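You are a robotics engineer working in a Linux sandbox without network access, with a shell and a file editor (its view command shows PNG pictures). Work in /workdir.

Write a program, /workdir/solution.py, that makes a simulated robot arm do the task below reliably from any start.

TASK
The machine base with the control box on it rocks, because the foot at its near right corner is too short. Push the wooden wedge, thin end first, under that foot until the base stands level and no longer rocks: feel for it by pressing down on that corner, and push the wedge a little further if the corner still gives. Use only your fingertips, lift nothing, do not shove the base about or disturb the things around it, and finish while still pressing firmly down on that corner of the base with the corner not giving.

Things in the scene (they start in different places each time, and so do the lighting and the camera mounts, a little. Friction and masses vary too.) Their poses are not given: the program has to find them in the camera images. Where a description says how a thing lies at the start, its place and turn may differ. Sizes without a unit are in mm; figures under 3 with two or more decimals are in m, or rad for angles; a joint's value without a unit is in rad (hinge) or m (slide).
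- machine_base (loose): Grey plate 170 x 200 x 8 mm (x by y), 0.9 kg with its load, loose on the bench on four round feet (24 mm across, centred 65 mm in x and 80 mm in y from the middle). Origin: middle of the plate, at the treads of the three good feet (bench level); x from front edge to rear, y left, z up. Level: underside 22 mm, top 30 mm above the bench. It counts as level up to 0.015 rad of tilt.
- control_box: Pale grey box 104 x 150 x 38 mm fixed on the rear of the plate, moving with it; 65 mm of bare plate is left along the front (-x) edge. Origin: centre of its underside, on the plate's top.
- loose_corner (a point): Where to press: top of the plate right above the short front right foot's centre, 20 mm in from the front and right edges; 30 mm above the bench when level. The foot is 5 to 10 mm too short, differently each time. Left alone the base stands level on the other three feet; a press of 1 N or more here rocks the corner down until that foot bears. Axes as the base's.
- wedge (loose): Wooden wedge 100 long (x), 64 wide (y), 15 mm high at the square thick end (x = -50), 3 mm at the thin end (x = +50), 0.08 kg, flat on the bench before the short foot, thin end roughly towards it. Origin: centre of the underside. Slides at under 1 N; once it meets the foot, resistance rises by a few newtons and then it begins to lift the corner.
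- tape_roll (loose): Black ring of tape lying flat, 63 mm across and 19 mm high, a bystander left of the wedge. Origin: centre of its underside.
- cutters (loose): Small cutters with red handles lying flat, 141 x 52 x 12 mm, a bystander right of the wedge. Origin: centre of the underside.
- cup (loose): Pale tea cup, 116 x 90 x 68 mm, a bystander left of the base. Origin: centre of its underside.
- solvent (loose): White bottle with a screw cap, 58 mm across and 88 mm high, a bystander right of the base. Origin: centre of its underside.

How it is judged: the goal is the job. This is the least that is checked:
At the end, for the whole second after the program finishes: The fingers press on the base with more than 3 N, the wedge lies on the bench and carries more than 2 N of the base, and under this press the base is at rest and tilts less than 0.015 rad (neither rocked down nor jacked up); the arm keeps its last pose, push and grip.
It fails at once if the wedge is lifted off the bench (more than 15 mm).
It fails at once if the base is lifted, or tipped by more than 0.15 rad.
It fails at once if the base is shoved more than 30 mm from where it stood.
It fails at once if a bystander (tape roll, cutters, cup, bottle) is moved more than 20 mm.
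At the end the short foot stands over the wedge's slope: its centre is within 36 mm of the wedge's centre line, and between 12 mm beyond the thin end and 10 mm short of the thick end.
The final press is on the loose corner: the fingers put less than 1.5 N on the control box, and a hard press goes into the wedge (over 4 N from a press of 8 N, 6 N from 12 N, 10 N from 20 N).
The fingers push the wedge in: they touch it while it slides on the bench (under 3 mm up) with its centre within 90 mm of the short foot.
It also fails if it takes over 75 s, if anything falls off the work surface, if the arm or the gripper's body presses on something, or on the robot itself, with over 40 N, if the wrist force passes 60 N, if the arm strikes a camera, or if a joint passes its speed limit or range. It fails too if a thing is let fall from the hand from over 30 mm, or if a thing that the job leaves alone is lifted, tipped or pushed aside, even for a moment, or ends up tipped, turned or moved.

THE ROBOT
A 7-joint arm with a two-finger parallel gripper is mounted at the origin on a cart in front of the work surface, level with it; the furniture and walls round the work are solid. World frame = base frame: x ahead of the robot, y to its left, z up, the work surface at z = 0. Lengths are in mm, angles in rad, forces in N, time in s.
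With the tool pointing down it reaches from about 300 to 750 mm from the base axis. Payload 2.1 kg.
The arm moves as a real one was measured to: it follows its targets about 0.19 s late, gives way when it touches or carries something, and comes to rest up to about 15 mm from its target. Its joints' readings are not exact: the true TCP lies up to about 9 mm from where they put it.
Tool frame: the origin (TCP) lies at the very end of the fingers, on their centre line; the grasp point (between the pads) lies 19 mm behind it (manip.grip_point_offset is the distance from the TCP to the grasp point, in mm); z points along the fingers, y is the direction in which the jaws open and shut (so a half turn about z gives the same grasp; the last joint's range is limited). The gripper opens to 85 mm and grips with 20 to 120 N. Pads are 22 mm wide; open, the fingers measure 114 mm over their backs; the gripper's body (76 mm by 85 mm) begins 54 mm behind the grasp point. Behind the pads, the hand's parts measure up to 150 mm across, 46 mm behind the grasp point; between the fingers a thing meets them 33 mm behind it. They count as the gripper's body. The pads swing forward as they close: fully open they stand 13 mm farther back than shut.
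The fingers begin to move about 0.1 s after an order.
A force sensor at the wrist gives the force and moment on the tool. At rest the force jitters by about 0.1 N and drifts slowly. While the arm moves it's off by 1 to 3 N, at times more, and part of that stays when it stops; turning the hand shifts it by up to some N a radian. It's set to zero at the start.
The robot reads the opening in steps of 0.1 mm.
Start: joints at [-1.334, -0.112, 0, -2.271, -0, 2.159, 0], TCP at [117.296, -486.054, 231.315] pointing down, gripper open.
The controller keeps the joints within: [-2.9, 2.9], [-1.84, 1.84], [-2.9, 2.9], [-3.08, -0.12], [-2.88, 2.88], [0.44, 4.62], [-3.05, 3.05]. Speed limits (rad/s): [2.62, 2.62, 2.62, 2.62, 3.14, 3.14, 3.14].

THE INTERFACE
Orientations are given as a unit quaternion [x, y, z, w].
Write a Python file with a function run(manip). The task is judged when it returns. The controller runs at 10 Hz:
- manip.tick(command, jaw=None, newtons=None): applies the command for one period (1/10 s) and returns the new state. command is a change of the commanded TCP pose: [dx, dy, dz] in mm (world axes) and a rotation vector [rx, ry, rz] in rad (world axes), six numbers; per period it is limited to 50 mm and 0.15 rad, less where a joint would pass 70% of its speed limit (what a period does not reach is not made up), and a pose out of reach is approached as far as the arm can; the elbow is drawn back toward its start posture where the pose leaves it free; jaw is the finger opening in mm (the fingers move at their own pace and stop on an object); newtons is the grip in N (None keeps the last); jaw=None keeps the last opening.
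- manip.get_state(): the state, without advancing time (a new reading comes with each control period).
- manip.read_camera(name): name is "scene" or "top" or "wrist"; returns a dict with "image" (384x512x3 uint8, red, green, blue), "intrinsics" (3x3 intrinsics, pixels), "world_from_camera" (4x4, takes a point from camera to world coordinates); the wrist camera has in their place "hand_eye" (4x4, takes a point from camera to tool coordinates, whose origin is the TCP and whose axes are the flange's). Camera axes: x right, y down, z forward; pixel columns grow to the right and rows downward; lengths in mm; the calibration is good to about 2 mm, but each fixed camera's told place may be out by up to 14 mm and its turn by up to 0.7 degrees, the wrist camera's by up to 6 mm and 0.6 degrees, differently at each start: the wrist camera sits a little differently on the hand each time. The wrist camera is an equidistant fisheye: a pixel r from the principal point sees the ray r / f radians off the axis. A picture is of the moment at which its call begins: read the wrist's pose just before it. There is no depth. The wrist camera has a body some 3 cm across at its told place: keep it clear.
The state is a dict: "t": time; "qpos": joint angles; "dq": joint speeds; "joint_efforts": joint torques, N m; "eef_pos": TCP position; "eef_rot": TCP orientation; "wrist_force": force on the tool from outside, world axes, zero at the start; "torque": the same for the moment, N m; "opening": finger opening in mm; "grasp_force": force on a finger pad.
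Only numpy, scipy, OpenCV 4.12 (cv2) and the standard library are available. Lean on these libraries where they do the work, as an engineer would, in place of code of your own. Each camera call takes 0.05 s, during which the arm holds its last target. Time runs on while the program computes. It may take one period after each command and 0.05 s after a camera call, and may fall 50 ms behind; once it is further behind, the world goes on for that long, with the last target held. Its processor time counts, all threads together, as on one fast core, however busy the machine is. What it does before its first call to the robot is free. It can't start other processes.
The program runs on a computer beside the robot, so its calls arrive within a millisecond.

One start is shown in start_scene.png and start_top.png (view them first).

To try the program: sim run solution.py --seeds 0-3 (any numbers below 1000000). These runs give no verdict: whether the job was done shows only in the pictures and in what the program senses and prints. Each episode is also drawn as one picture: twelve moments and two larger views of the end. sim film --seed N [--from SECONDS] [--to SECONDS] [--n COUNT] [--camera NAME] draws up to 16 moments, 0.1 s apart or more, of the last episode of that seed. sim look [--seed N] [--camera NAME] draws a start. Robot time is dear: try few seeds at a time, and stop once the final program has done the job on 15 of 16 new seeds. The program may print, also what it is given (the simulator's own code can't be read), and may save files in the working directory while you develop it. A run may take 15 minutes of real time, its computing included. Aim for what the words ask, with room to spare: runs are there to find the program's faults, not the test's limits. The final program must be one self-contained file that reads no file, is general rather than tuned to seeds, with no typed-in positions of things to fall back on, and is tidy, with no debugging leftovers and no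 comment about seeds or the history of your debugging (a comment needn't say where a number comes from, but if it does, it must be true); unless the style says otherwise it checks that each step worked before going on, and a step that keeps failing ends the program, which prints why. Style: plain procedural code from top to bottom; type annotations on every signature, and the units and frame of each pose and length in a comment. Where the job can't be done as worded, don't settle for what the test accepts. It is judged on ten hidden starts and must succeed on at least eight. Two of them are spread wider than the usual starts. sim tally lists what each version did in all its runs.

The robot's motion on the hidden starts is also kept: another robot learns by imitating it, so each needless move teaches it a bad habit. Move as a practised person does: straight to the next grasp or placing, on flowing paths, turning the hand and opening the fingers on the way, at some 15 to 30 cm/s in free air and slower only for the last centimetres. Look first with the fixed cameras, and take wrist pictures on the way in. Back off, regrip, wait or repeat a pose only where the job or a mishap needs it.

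View /workdir/start_scene.png

View /workdir/start_top.png

```bash
cd /workdir; ls -la; sim --help; sim run --help; sim look --help; sim film --help; python3 -c "import sys; print(sys.version)"; nproc
```

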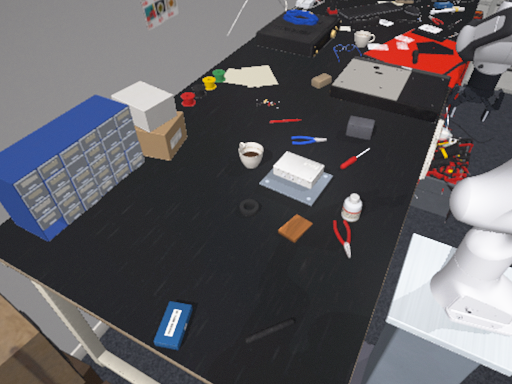

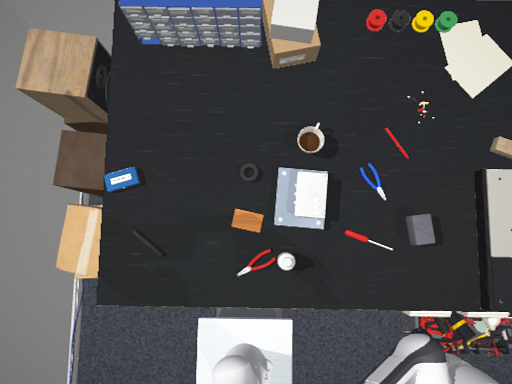

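```text
total 548
drwxr-xr-x  3 agent agent   4096 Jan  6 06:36 .
drwxr-xr-x 23 root  root    4096 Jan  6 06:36 ..
drwxr-xr-x  2 agent agent   4096 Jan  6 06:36 pics
-rw-r--r--  1 agent agent 301188 Jan  1  1970 start_scene.png
-rw-r--r--  1 agent agent 242952 Jan  1  1970 start_top.png
usage: sim [-h] {run,look,film,tally} ...

positional arguments:
  {run,look,film,tally}

options:
  -h, --help            show this help message and exit
usage: sim run [-h] [--seeds SEEDS] [--film] program

positional arguments:
  program

options:
  -h, --help     show this help message and exit
  --seeds SEEDS
  --film
usage: sim look [-h] [--seed SEED] [--camera CAMERA]

options:
  -h, --help       show this help message and exit
  --seed SEED
  --camera CAMERA
usage: sim film [-h] [--seed SEED] [--from START] [--to STOP] [--n N]
                [--camera CAMERA]

options:
  -h, --help       show this help message and exit
  --seed SEED
  --from START
  --to STOP
  --n N
  --camera CAMERA
3.13.15 (main, Aug  5 2026, 12:25:43) [GCC 15.3.0]
4
```

```bash
cd /workdir; mkdir -p dev data; cat > dev/grab.py <<'E'
import pickle, numpy as np, glob, os
def run(manip):
    d={n:manip.read_camera(n) for n in ("top","scene","wrist")}
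    d['state']=manip.get_state()
    k=int(abs(d['top']['world_from_camera'][0,3])*1000)%100000
    pickle.dump(d,open(f'/workdir/data/start_{len(glob.glob("/workdir/data/start_*"))}_{k}.pkl','wb'))
    np.set_printoptions(precision=3,suppress=True)
    for n in ("top","scene","wrist"):
        print(n,{k:v for k,v in d[n].items() if k!='image'})
    print(d['state'], manip.grip_point_offset, [a for a in dir(manip) if a[0]!='_'])
E
sim run dev/grab.py --seeds 0-0; ls data pics; for s in 1 2 3; do sim look --seed $s --camera top; done; sim tally
```

```text
seed 0: ran (1.45 s)
  peaks (forces smoothed over 0.04 s; joint_speed as a share of its limit): {'wrist_N': 0.06, 'joint_speed': 0.0}
  printed:
    top {'intrinsics': array([[389.17 ,   0.   , 256.027],
           [  0.   , 389.17 , 189.736],
           [  0.   ,   0.   ,   1.   ]]), 'world_from_camera': array([[  -0.003,   -0.991,    0.131,  437.892],
           [  -1.   ,    0.003,   -0.002,   -2.876],
           [   0.001,   -0.131,   -0.991, 1357.567],
           [   0.   ,    0.   ,    0.   ,    1.   ]])}
    scene {'intrinsics': array([[373.165,   0.   , 260.024],
           [  0.   , 373.165, 196.904],
           [  0.   ,   0.   ,   1.   ]]), 'world_from_camera': array([[ -0.916,  -0.276,   0.292, 228.364],
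           [ -0.401,   0.657,  -0.638, 702.457],
           [ -0.016,  -0.702,  -0.712, 872.24 ],
           [  0.   ,   0.   ,   0.   ,   1.   ]])}
    wrist {'intrinsics': array([[297.319,   0.   , 254.18 ],
           [  0.   , 297.319, 190.608],
           [  0.   ,   0.   ,   1.   ]]), 'hand_eye': array([[  -0.   ,    0.963,    0.271,  -68.54 ],
           [  -1.   ,    0.   ,   -0.001,  -22.194],
           [  -0.001,   -0.271,    0.963, -142.078],
           [   0.   ,    0.   ,    0.   ,    1.   ]])}
    {'t': 0.15, 'qpos': array([-1.334, -0.11 , -0.   , -2.271, -0.   ,  2.159,  0.   ]), 'dq': array([-0.003, -0.002, -0.   , -0.003,  0.001, -0.001,  0.001]), 'joint_efforts': array([ -0.005, -26.901,  -0.109,  22.953,   0.666,   2.434,   0.083]), 'eef_pos': array([ 117.234, -485.914,  230.587]), 'eef_rot': array([ 0.786, -0.619, -0.001, -0.001]), 'wrist_force': array([0.018, 0.052, 0.001]), 'torque': array([-0.008, -0.029,  0.011]), 'grasp_force': 0.0, 'opening': 85.358} 18.700000000000003 ['MotionError', 'get_state', 'grip_point_offset', 'read_camera', 'tick']
1 run
data:
start_0_37891.pkl

pics:
picture: /workdir/pics/look_1.png
picture: /workdir/pics/look_2.png
picture: /workdir/pics/look_3.png
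version 1, dev/grab.py: 1 runs, on seeds 0; peak wrist force 0 N, highest fall 0 mm, largest shift of a thing to be left alone 0 mm
The program as it stands hasn't run.
```

```bash
cd /workdir; sim run dev/grab.py --seeds 1-7 | grep -A4 " top " | grep -v "0.   ,    0.   ,    0.   "; ls data; cat > dev/show.py <<'E'
import pickle,glob,cv2,numpy as np
fs=sorted(glob.glob('data/start_*'))
T=[];S=[]
for f in fs:
    d=pickle.load(open(f,'rb'))
    T.append(cv2.resize(d['top']['image'][110:310,180:380,::-1],None,fx=2.4,fy=2.4,interpolation=cv2.INTER_CUBIC))
    S.append(cv2.resize(d['scene']['image'][100:300,200:400,::-1],None,fx=2.4,fy=2.4,interpolation=cv2.INTER_CUBIC))
for n,A in(('T',T),('S',S)):
    cv2.imwrite(f'pics/{n}.png',np.vstack([np.hstack(A[:4]),np.hstack(A[4:8])]))
cv2.imwrite('pics/W.png',d['wrist']['image'][...,::-1])
E
python3 dev/show.py
```

View /workdir/pics/T.png

View /workdir/pics/S.png

View /workdir/pics/W.png

```text
    top {'intrinsics': array([[389.17 ,   0.   , 256.027],
           [  0.   , 389.17 , 189.736],
           [  0.   ,   0.   ,   1.   ]]), 'world_from_camera': array([[  -0.019,   -0.994,    0.107,  427.774],
           [  -1.   ,    0.019,   -0.001,  -10.547],
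           [  -0.001,   -0.107,   -0.994, 1346.731],
--
    top {'intrinsics': array([[389.17 ,   0.   , 256.027],
           [  0.   , 389.17 , 189.736],
           [  0.   ,   0.   ,   1.   ]]), 'world_from_camera': array([[  -0.03 ,   -0.991,    0.131,  421.059],
           [  -0.999,    0.031,    0.005,  -21.897],
           [  -0.009,   -0.131,   -0.991, 1384.538],
--
    top {'intrinsics': array([[389.17 ,   0.   , 256.027],
           [  0.   , 389.17 , 189.736],
           [  0.   ,   0.   ,   1.   ]]), 'world_from_camera': array([[  -0.012,   -0.993,    0.114,  435.378],
           [  -1.   ,    0.012,   -0.002,  -21.825],
           [   0.   ,   -0.114,   -0.993, 1377.768],
--
    top {'intrinsics': array([[389.17 ,   0.   , 256.027],
           [  0.   , 389.17 , 189.736],
           [  0.   ,   0.   ,   1.   ]]), 'world_from_camera': array([[  -0.038,   -0.99 ,    0.133,  431.604],
           [  -0.999,    0.037,   -0.008,  -13.502],
           [   0.003,   -0.133,   -0.991, 1339.833],
--
    top {'intrinsics': array([[389.17 ,   0.   , 256.027],
           [  0.   , 389.17 , 189.736],
           [  0.   ,   0.   ,   1.   ]]), 'world_from_camera': array([[  -0.025,   -0.99 ,    0.14 ,  408.537],
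           [  -1.   ,    0.025,   -0.005,  -14.767],
           [   0.001,   -0.14 ,   -0.99 , 1372.191],
--
    top {'intrinsics': array([[389.17 ,   0.   , 256.027],
           [  0.   , 389.17 , 189.736],
           [  0.   ,   0.   ,   1.   ]]), 'world_from_camera': array([[   0.027,   -0.992,    0.127,  412.779],
           [  -1.   ,   -0.027,    0.001,  -31.493],
           [   0.002,   -0.127,   -0.992, 1378.812],
--
    top {'intrinsics': array([[389.17 ,   0.   , 256.027],
           [  0.   , 389.17 , 189.736],
           [  0.   ,   0.   ,   1.   ]]), 'world_from_camera': array([[  -0.012,   -0.993,    0.121,  427.082],
           [  -1.   ,    0.009,   -0.027,   -5.849],
           [   0.026,   -0.121,   -0.992, 1345.524],
start_0_37891.pkl
start_1_27773.pkl
start_2_35378.pkl
start_3_21058.pkl
start_4_31604.pkl
start_5_8536.pkl
start_6_12779.pkl
start_7_27082.pkl
```

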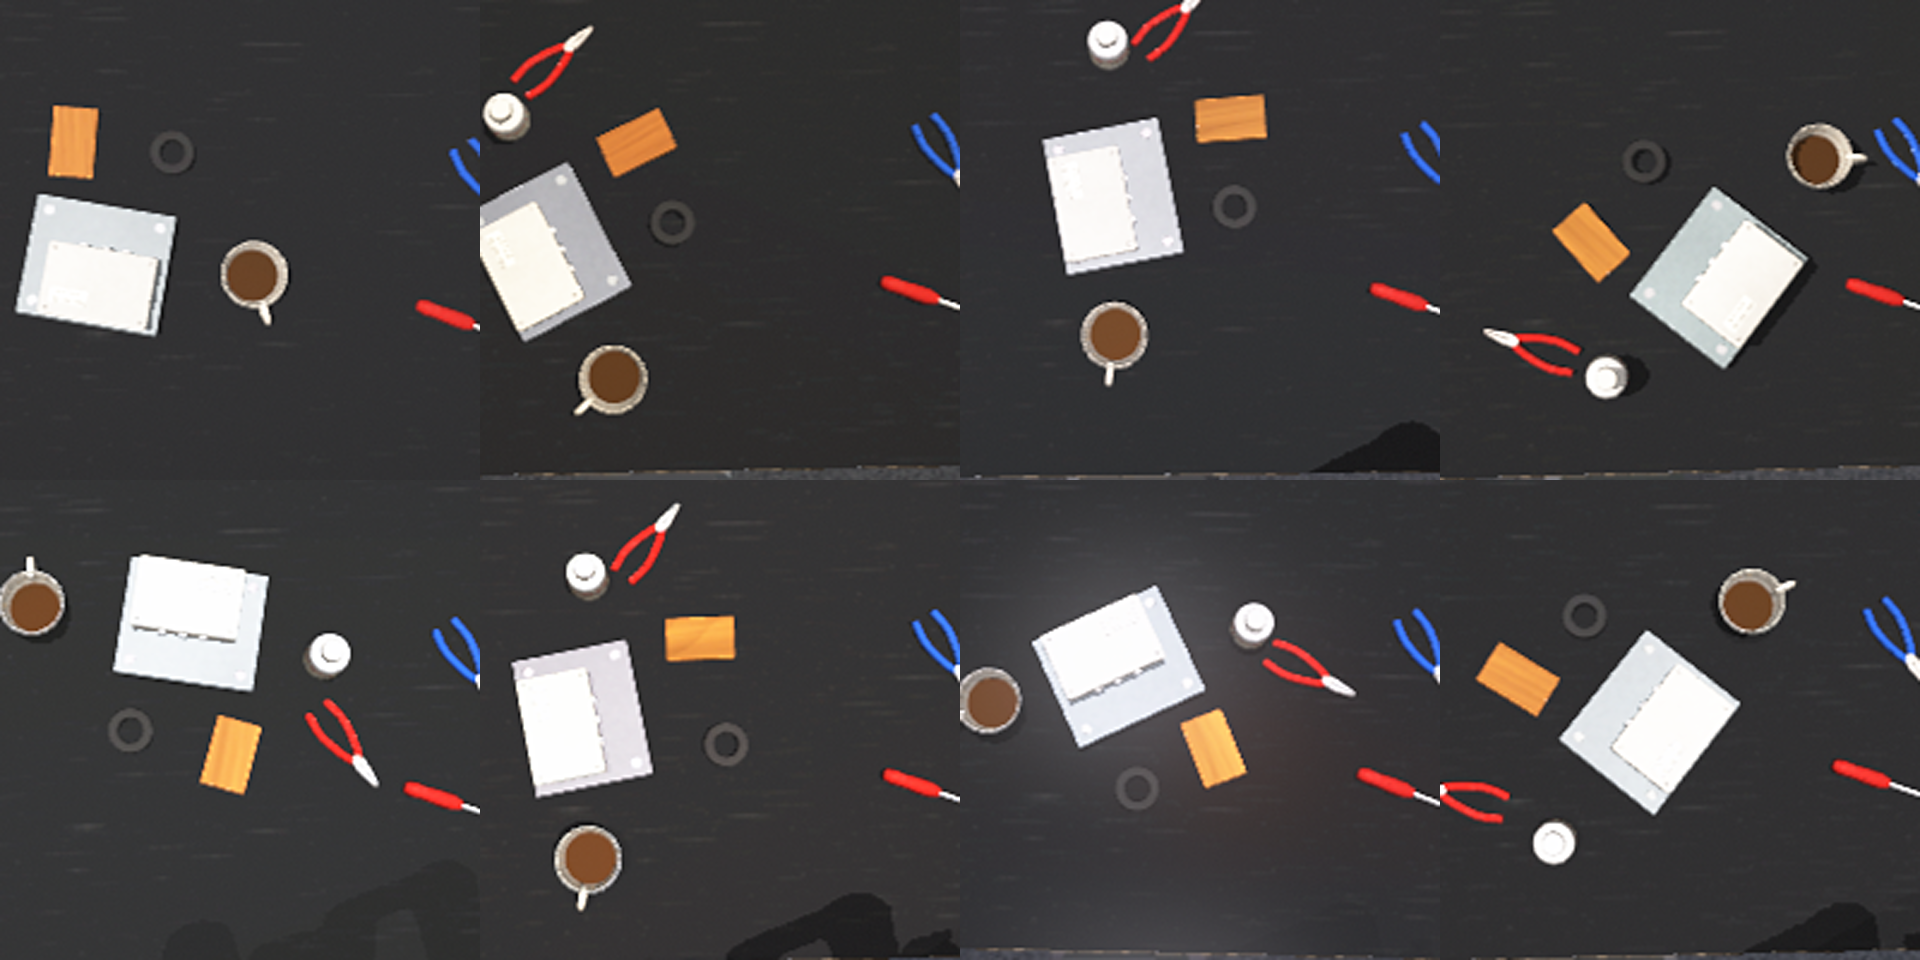

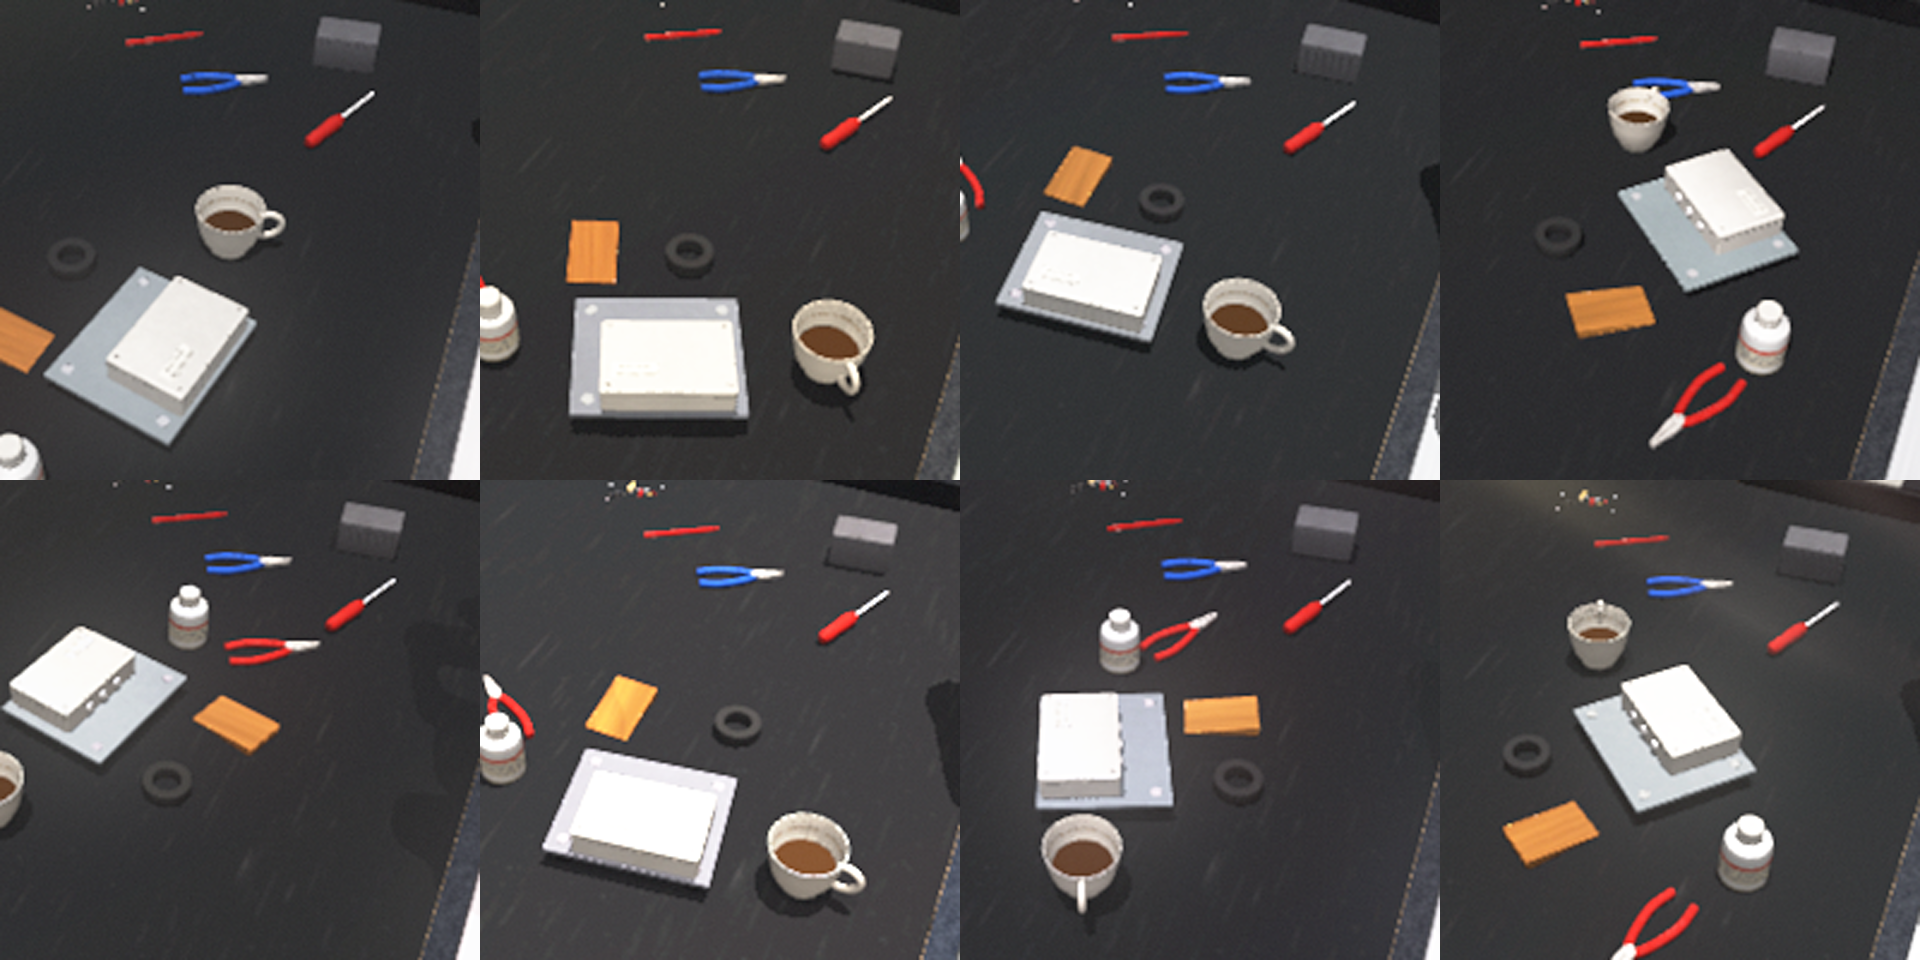

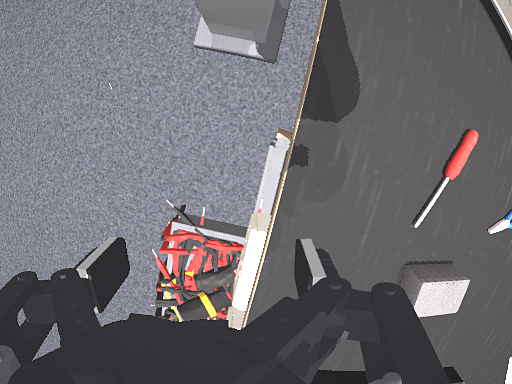

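```bash
cd /workdir; cat > dev/per.py <<'E'
import numpy as np, cv2
def plan_view(shot, z, x0=150., x1=950., y0=-550., y1=550., step=2.):
    xs=np.arange(x0,x1,step); ys=np.arange(y0,y1,step)
    K=shot['intrinsics']; T=np.linalg.inv(shot['world_from_camera'])
    G=np.array([[step,0,x0],[0,step,y0],[0,0,z],[0,0,1]])
    H=K@T[:3]@G
    return cv2.warpPerspective(shot['image'],H,(len(xs),len(ys)),flags=cv2.INTER_LINEAR|cv2.WARP_INVERSE_MAP),np.array([x0,y0]),step
def rects(chan,levels,org,step,size):
    out=[]
    for lv in levels:
        m=(chan>lv).astype(np.uint8)
        for c in cv2.findContours(m,cv2.RETR_EXTERNAL,cv2.CHAIN_APPROX_SIMPLE)[0]:
            a=cv2.contourArea(c)*step**2
            if not .6<a/(size[0]*size[1])<1.5: continue
            (u,v),(w,h),ang=cv2.minAreaRect(c); ang=np.radians(ang)
            if w<h: w,h,ang=h,w,ang+np.pi/2
            w*=step;h*=step
            cost=abs(w/size[0]-1)+abs(h/size[1]-1)+(1-a/(w*h))
            out.append((cost,org+step*np.array([u,v]),ang,lv,w,h))
    return sorted(out,key=lambda r:r[0])
def find(shot):
    im,org,step=plan_view(shot,9.); f=im.astype(np.float32)
    W=rects(f[...,0]-f[...,2],range(30,150,15),org,step,(100,64))
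    im,org,step=plan_view(shot,30.)
    B=rects(im.min(2),range(60,210,15),org,step,(200,170))
    b=B[0]; w=[r for r in W if np.linalg.norm(r[1]-b[1])<300][0]
    yaw=b[2]+np.pi/2
    if np.dot([np.cos(yaw),np.sin(yaw)],b[1]-w[1])<0: yaw+=np.pi
    yaw=(yaw+np.pi)%(2*np.pi)-np.pi
    wy=yaw+(w[2]-yaw+np.pi/2)%np.pi-np.pi/2
    return np.r_[b[1],yaw],np.r_[w[1],wy],b,w
def rot(a): return np.array([[np.cos(a),-np.sin(a)],[np.sin(a),np.cos(a)]])
if __name__=='__main__':
    import pickle,glob,time
    np.set_printoptions(precision=2,suppress=True)
    for f in sorted(glob.glob('data/start_*')):
        d=pickle.load(open(f,'rb')); t=time.time()
        B,W,b,w=find(d['top'])
        rel=rot(B[2]).T@(W[:2]-B[:2])-[-65,-80]
        print(B,W,'rel',rel,round(W[2]-B[2],2),np.array([b[0],*b[3:]]),np.array([w[0],*w[3:]]),round(time.time()-t,3))
E
python3 dev/per.py
```

```text
[510.89 118.89   2.97] [691.46 156.4    3.07] rel [-106.47   12.11] 0.1 [  0.04 165.   200.81 169.88] [  0.09 120.   101.74  63.98] 0.04
[490.   155.     2.03] [645.02  25.49   2.  ] rel [-120.16   -0.73] -0.03 [  0.04 135.   199.46 169.94] [  0.09  90.   101.77  64.39] 0.045
[586.83  20.91   1.75] [ 701.73 -154.56    1.62] rel [-128.1    -1.89] -0.13 [  0.04 180.   199.61 169.78] [  0.09 105.   101.57  63.92] 0.046
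[ 473.12 -149.1    -2.26] [530.47  34.59  -2.44] rel [-112.97    6.79] -0.18 [  0.04 135.   201.09 171.1 ] [  0.07 120.   100.84  64.06] 0.032
[679.84 -38.73  -0.18] [490.05 -87.44  -0.31] rel [-112.82   -2.28] -0.13 [  0.06 165.   199.33 172.93] [  0.08 120.    98.49  64.1 ] 0.035
[535.96  98.12   1.74] [651.   -76.     1.57] rel [-126.38   -3.22] -0.17 [  0.04 135.   200.   171.11] [  0.06 105.   100.    62.  ] 0.031
[596.2    7.6    0.46] [ 479.5  -135.11    0.4 ] rel [-103.2     4.54] -0.07 [  0.05 180.   201.25 171.73] [  0.07 120.    99.83  64.02] 0.031
[517.97 -78.23  -2.25] [581.83 109.73  -2.13] rel [-121.32   11.49] 0.12 [  0.03 150.   200.3  170.09] [  0.08 105.   102.4   63.6 ] 0.032
```

```bash
cd /workdir; (cat dev/per.py | sed '/^if __name__/,$d'; cat <<'E'
import pickle,glob
from scipy.spatial.transform import Rotation as R
def down(y): return R.from_euler('z',y)*R.from_euler('x',np.pi)
def run(manip):
    log=[];pics=[]
    top=manip.read_camera('top'); B,W,_,_=find(top)
    s=manip.get_state(); cmd=dict(p=s['eef_pos'].copy(),r=R.from_quat(s['eef_rot']))
    def tick(p,yaw,tag,jaw=None):
        r=down(yaw); s=manip.tick(np.r_[p-cmd['p'],(r*cmd['r'].inv()).as_rotvec()],jaw=jaw)
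        cmd['p']=p.copy();cmd['r']=r; log.append(dict(s,cmd=p.copy(),yaw=yaw,tag=tag)); return s
    def pic(tag):
        s=manip.get_state(); pics.append(dict(manip.read_camera('wrist'),state=s,tag=tag))
    def go(p,y0,y1,T,tag,jaw=None,every=0):
        p0=cmd['p'].copy(); n=int(T*10)
        for i in range(1,n+1):
            u=i/n; u=u*u*(3-2*u); s=tick(p0+(p-p0)*u,y0+(y1-y0)*u,tag,jaw)
            if every and i%every==0: pic(tag)
        return s
    yaw=B[2]; d=np.r_[np.cos(yaw),np.sin(yaw),0]
    foot=B[:2]+rot(yaw)@[-65,-80]
    back=np.r_[W[:2]-rot(W[2])@[75,0],0]
    go(back+[0,0,110],-1.334,yaw,4.5,'fly',24)
    for i in range(8): s=tick(cmd['p'],yaw,'hold')
    pic('hover')
    go(back+[0,0,35],yaw,yaw,1.2,'desc',every=4)
    for i in range(5): s=tick(cmd['p'],yaw,'hold')
    pic('low')
    f0=s['wrist_force'][2]
    for i in range(60):
        s=tick(cmd['p']-[0,0,2],yaw,'touch')
        if s['wrist_force'][2]-f0>5: break
    for i in range(4): s=tick(cmd['p'],yaw,'hold')
    pic('touch'); z0=s['eef_pos'][2]
    for i in range(30):
        s=tick(cmd['p']+[0,0,1],yaw,'rise')
        if s['eef_pos'][2]>z0+4: break
    for i in range(62):
        e=z0+5-s['eef_pos'][2]
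        s=tick(cmd['p']+2.2*d+[0,0,.15*e],yaw,'push')
        if i%10==9: pic('push')
    for i in range(5): s=tick(cmd['p'],yaw,'hold')
    pic('pushed')
    go(cmd['p']-10*d+[0,0,55],yaw,yaw,1,'up',0)
    go(np.r_[foot,cmd['p'][2]],yaw,yaw,1,'over')
    for i in range(5): s=tick(cmd['p'],yaw,'hold')
    pic('over');f0=s['wrist_force'][2]
    for i in range(70):
        s=tick(cmd['p']-[0,0,1],yaw,'press')
        if i%5==4: pic('press')
        if s['wrist_force'][2]-f0>10: break
    for i in range(10): s=tick(cmd['p'],yaw,'hold')
    pic('end')
    pickle.dump(dict(log=log,pics=pics,B=B,W=W,top=top),open(f'/workdir/data/exp_{len(glob.glob("/workdir/data/exp_*"))}.pkl','wb'))
E
) > dev/exp1.py; sim run dev/exp1.py --seeds 4-4; python3 -c "import matplotlib"; ls pics
```

```text
seed 4: ran (28.85 s)
  peaks (forces smoothed over 0.04 s; joint_speed as a share of its limit): {'wrist_N': 11.62, 'joint_speed': 0.13}
seed 4 drawn, picture: /workdir/pics/film_9_4.png
1 run
S.png
T.png
W.png
film_9_4.png
look_1.png
look_2.png
look_3.png
Traceback (most recent call last):
  File "<string>", line 1, in <module>
    import matplotlib
ModuleNotFoundError: No module named 'matplotlib'
```

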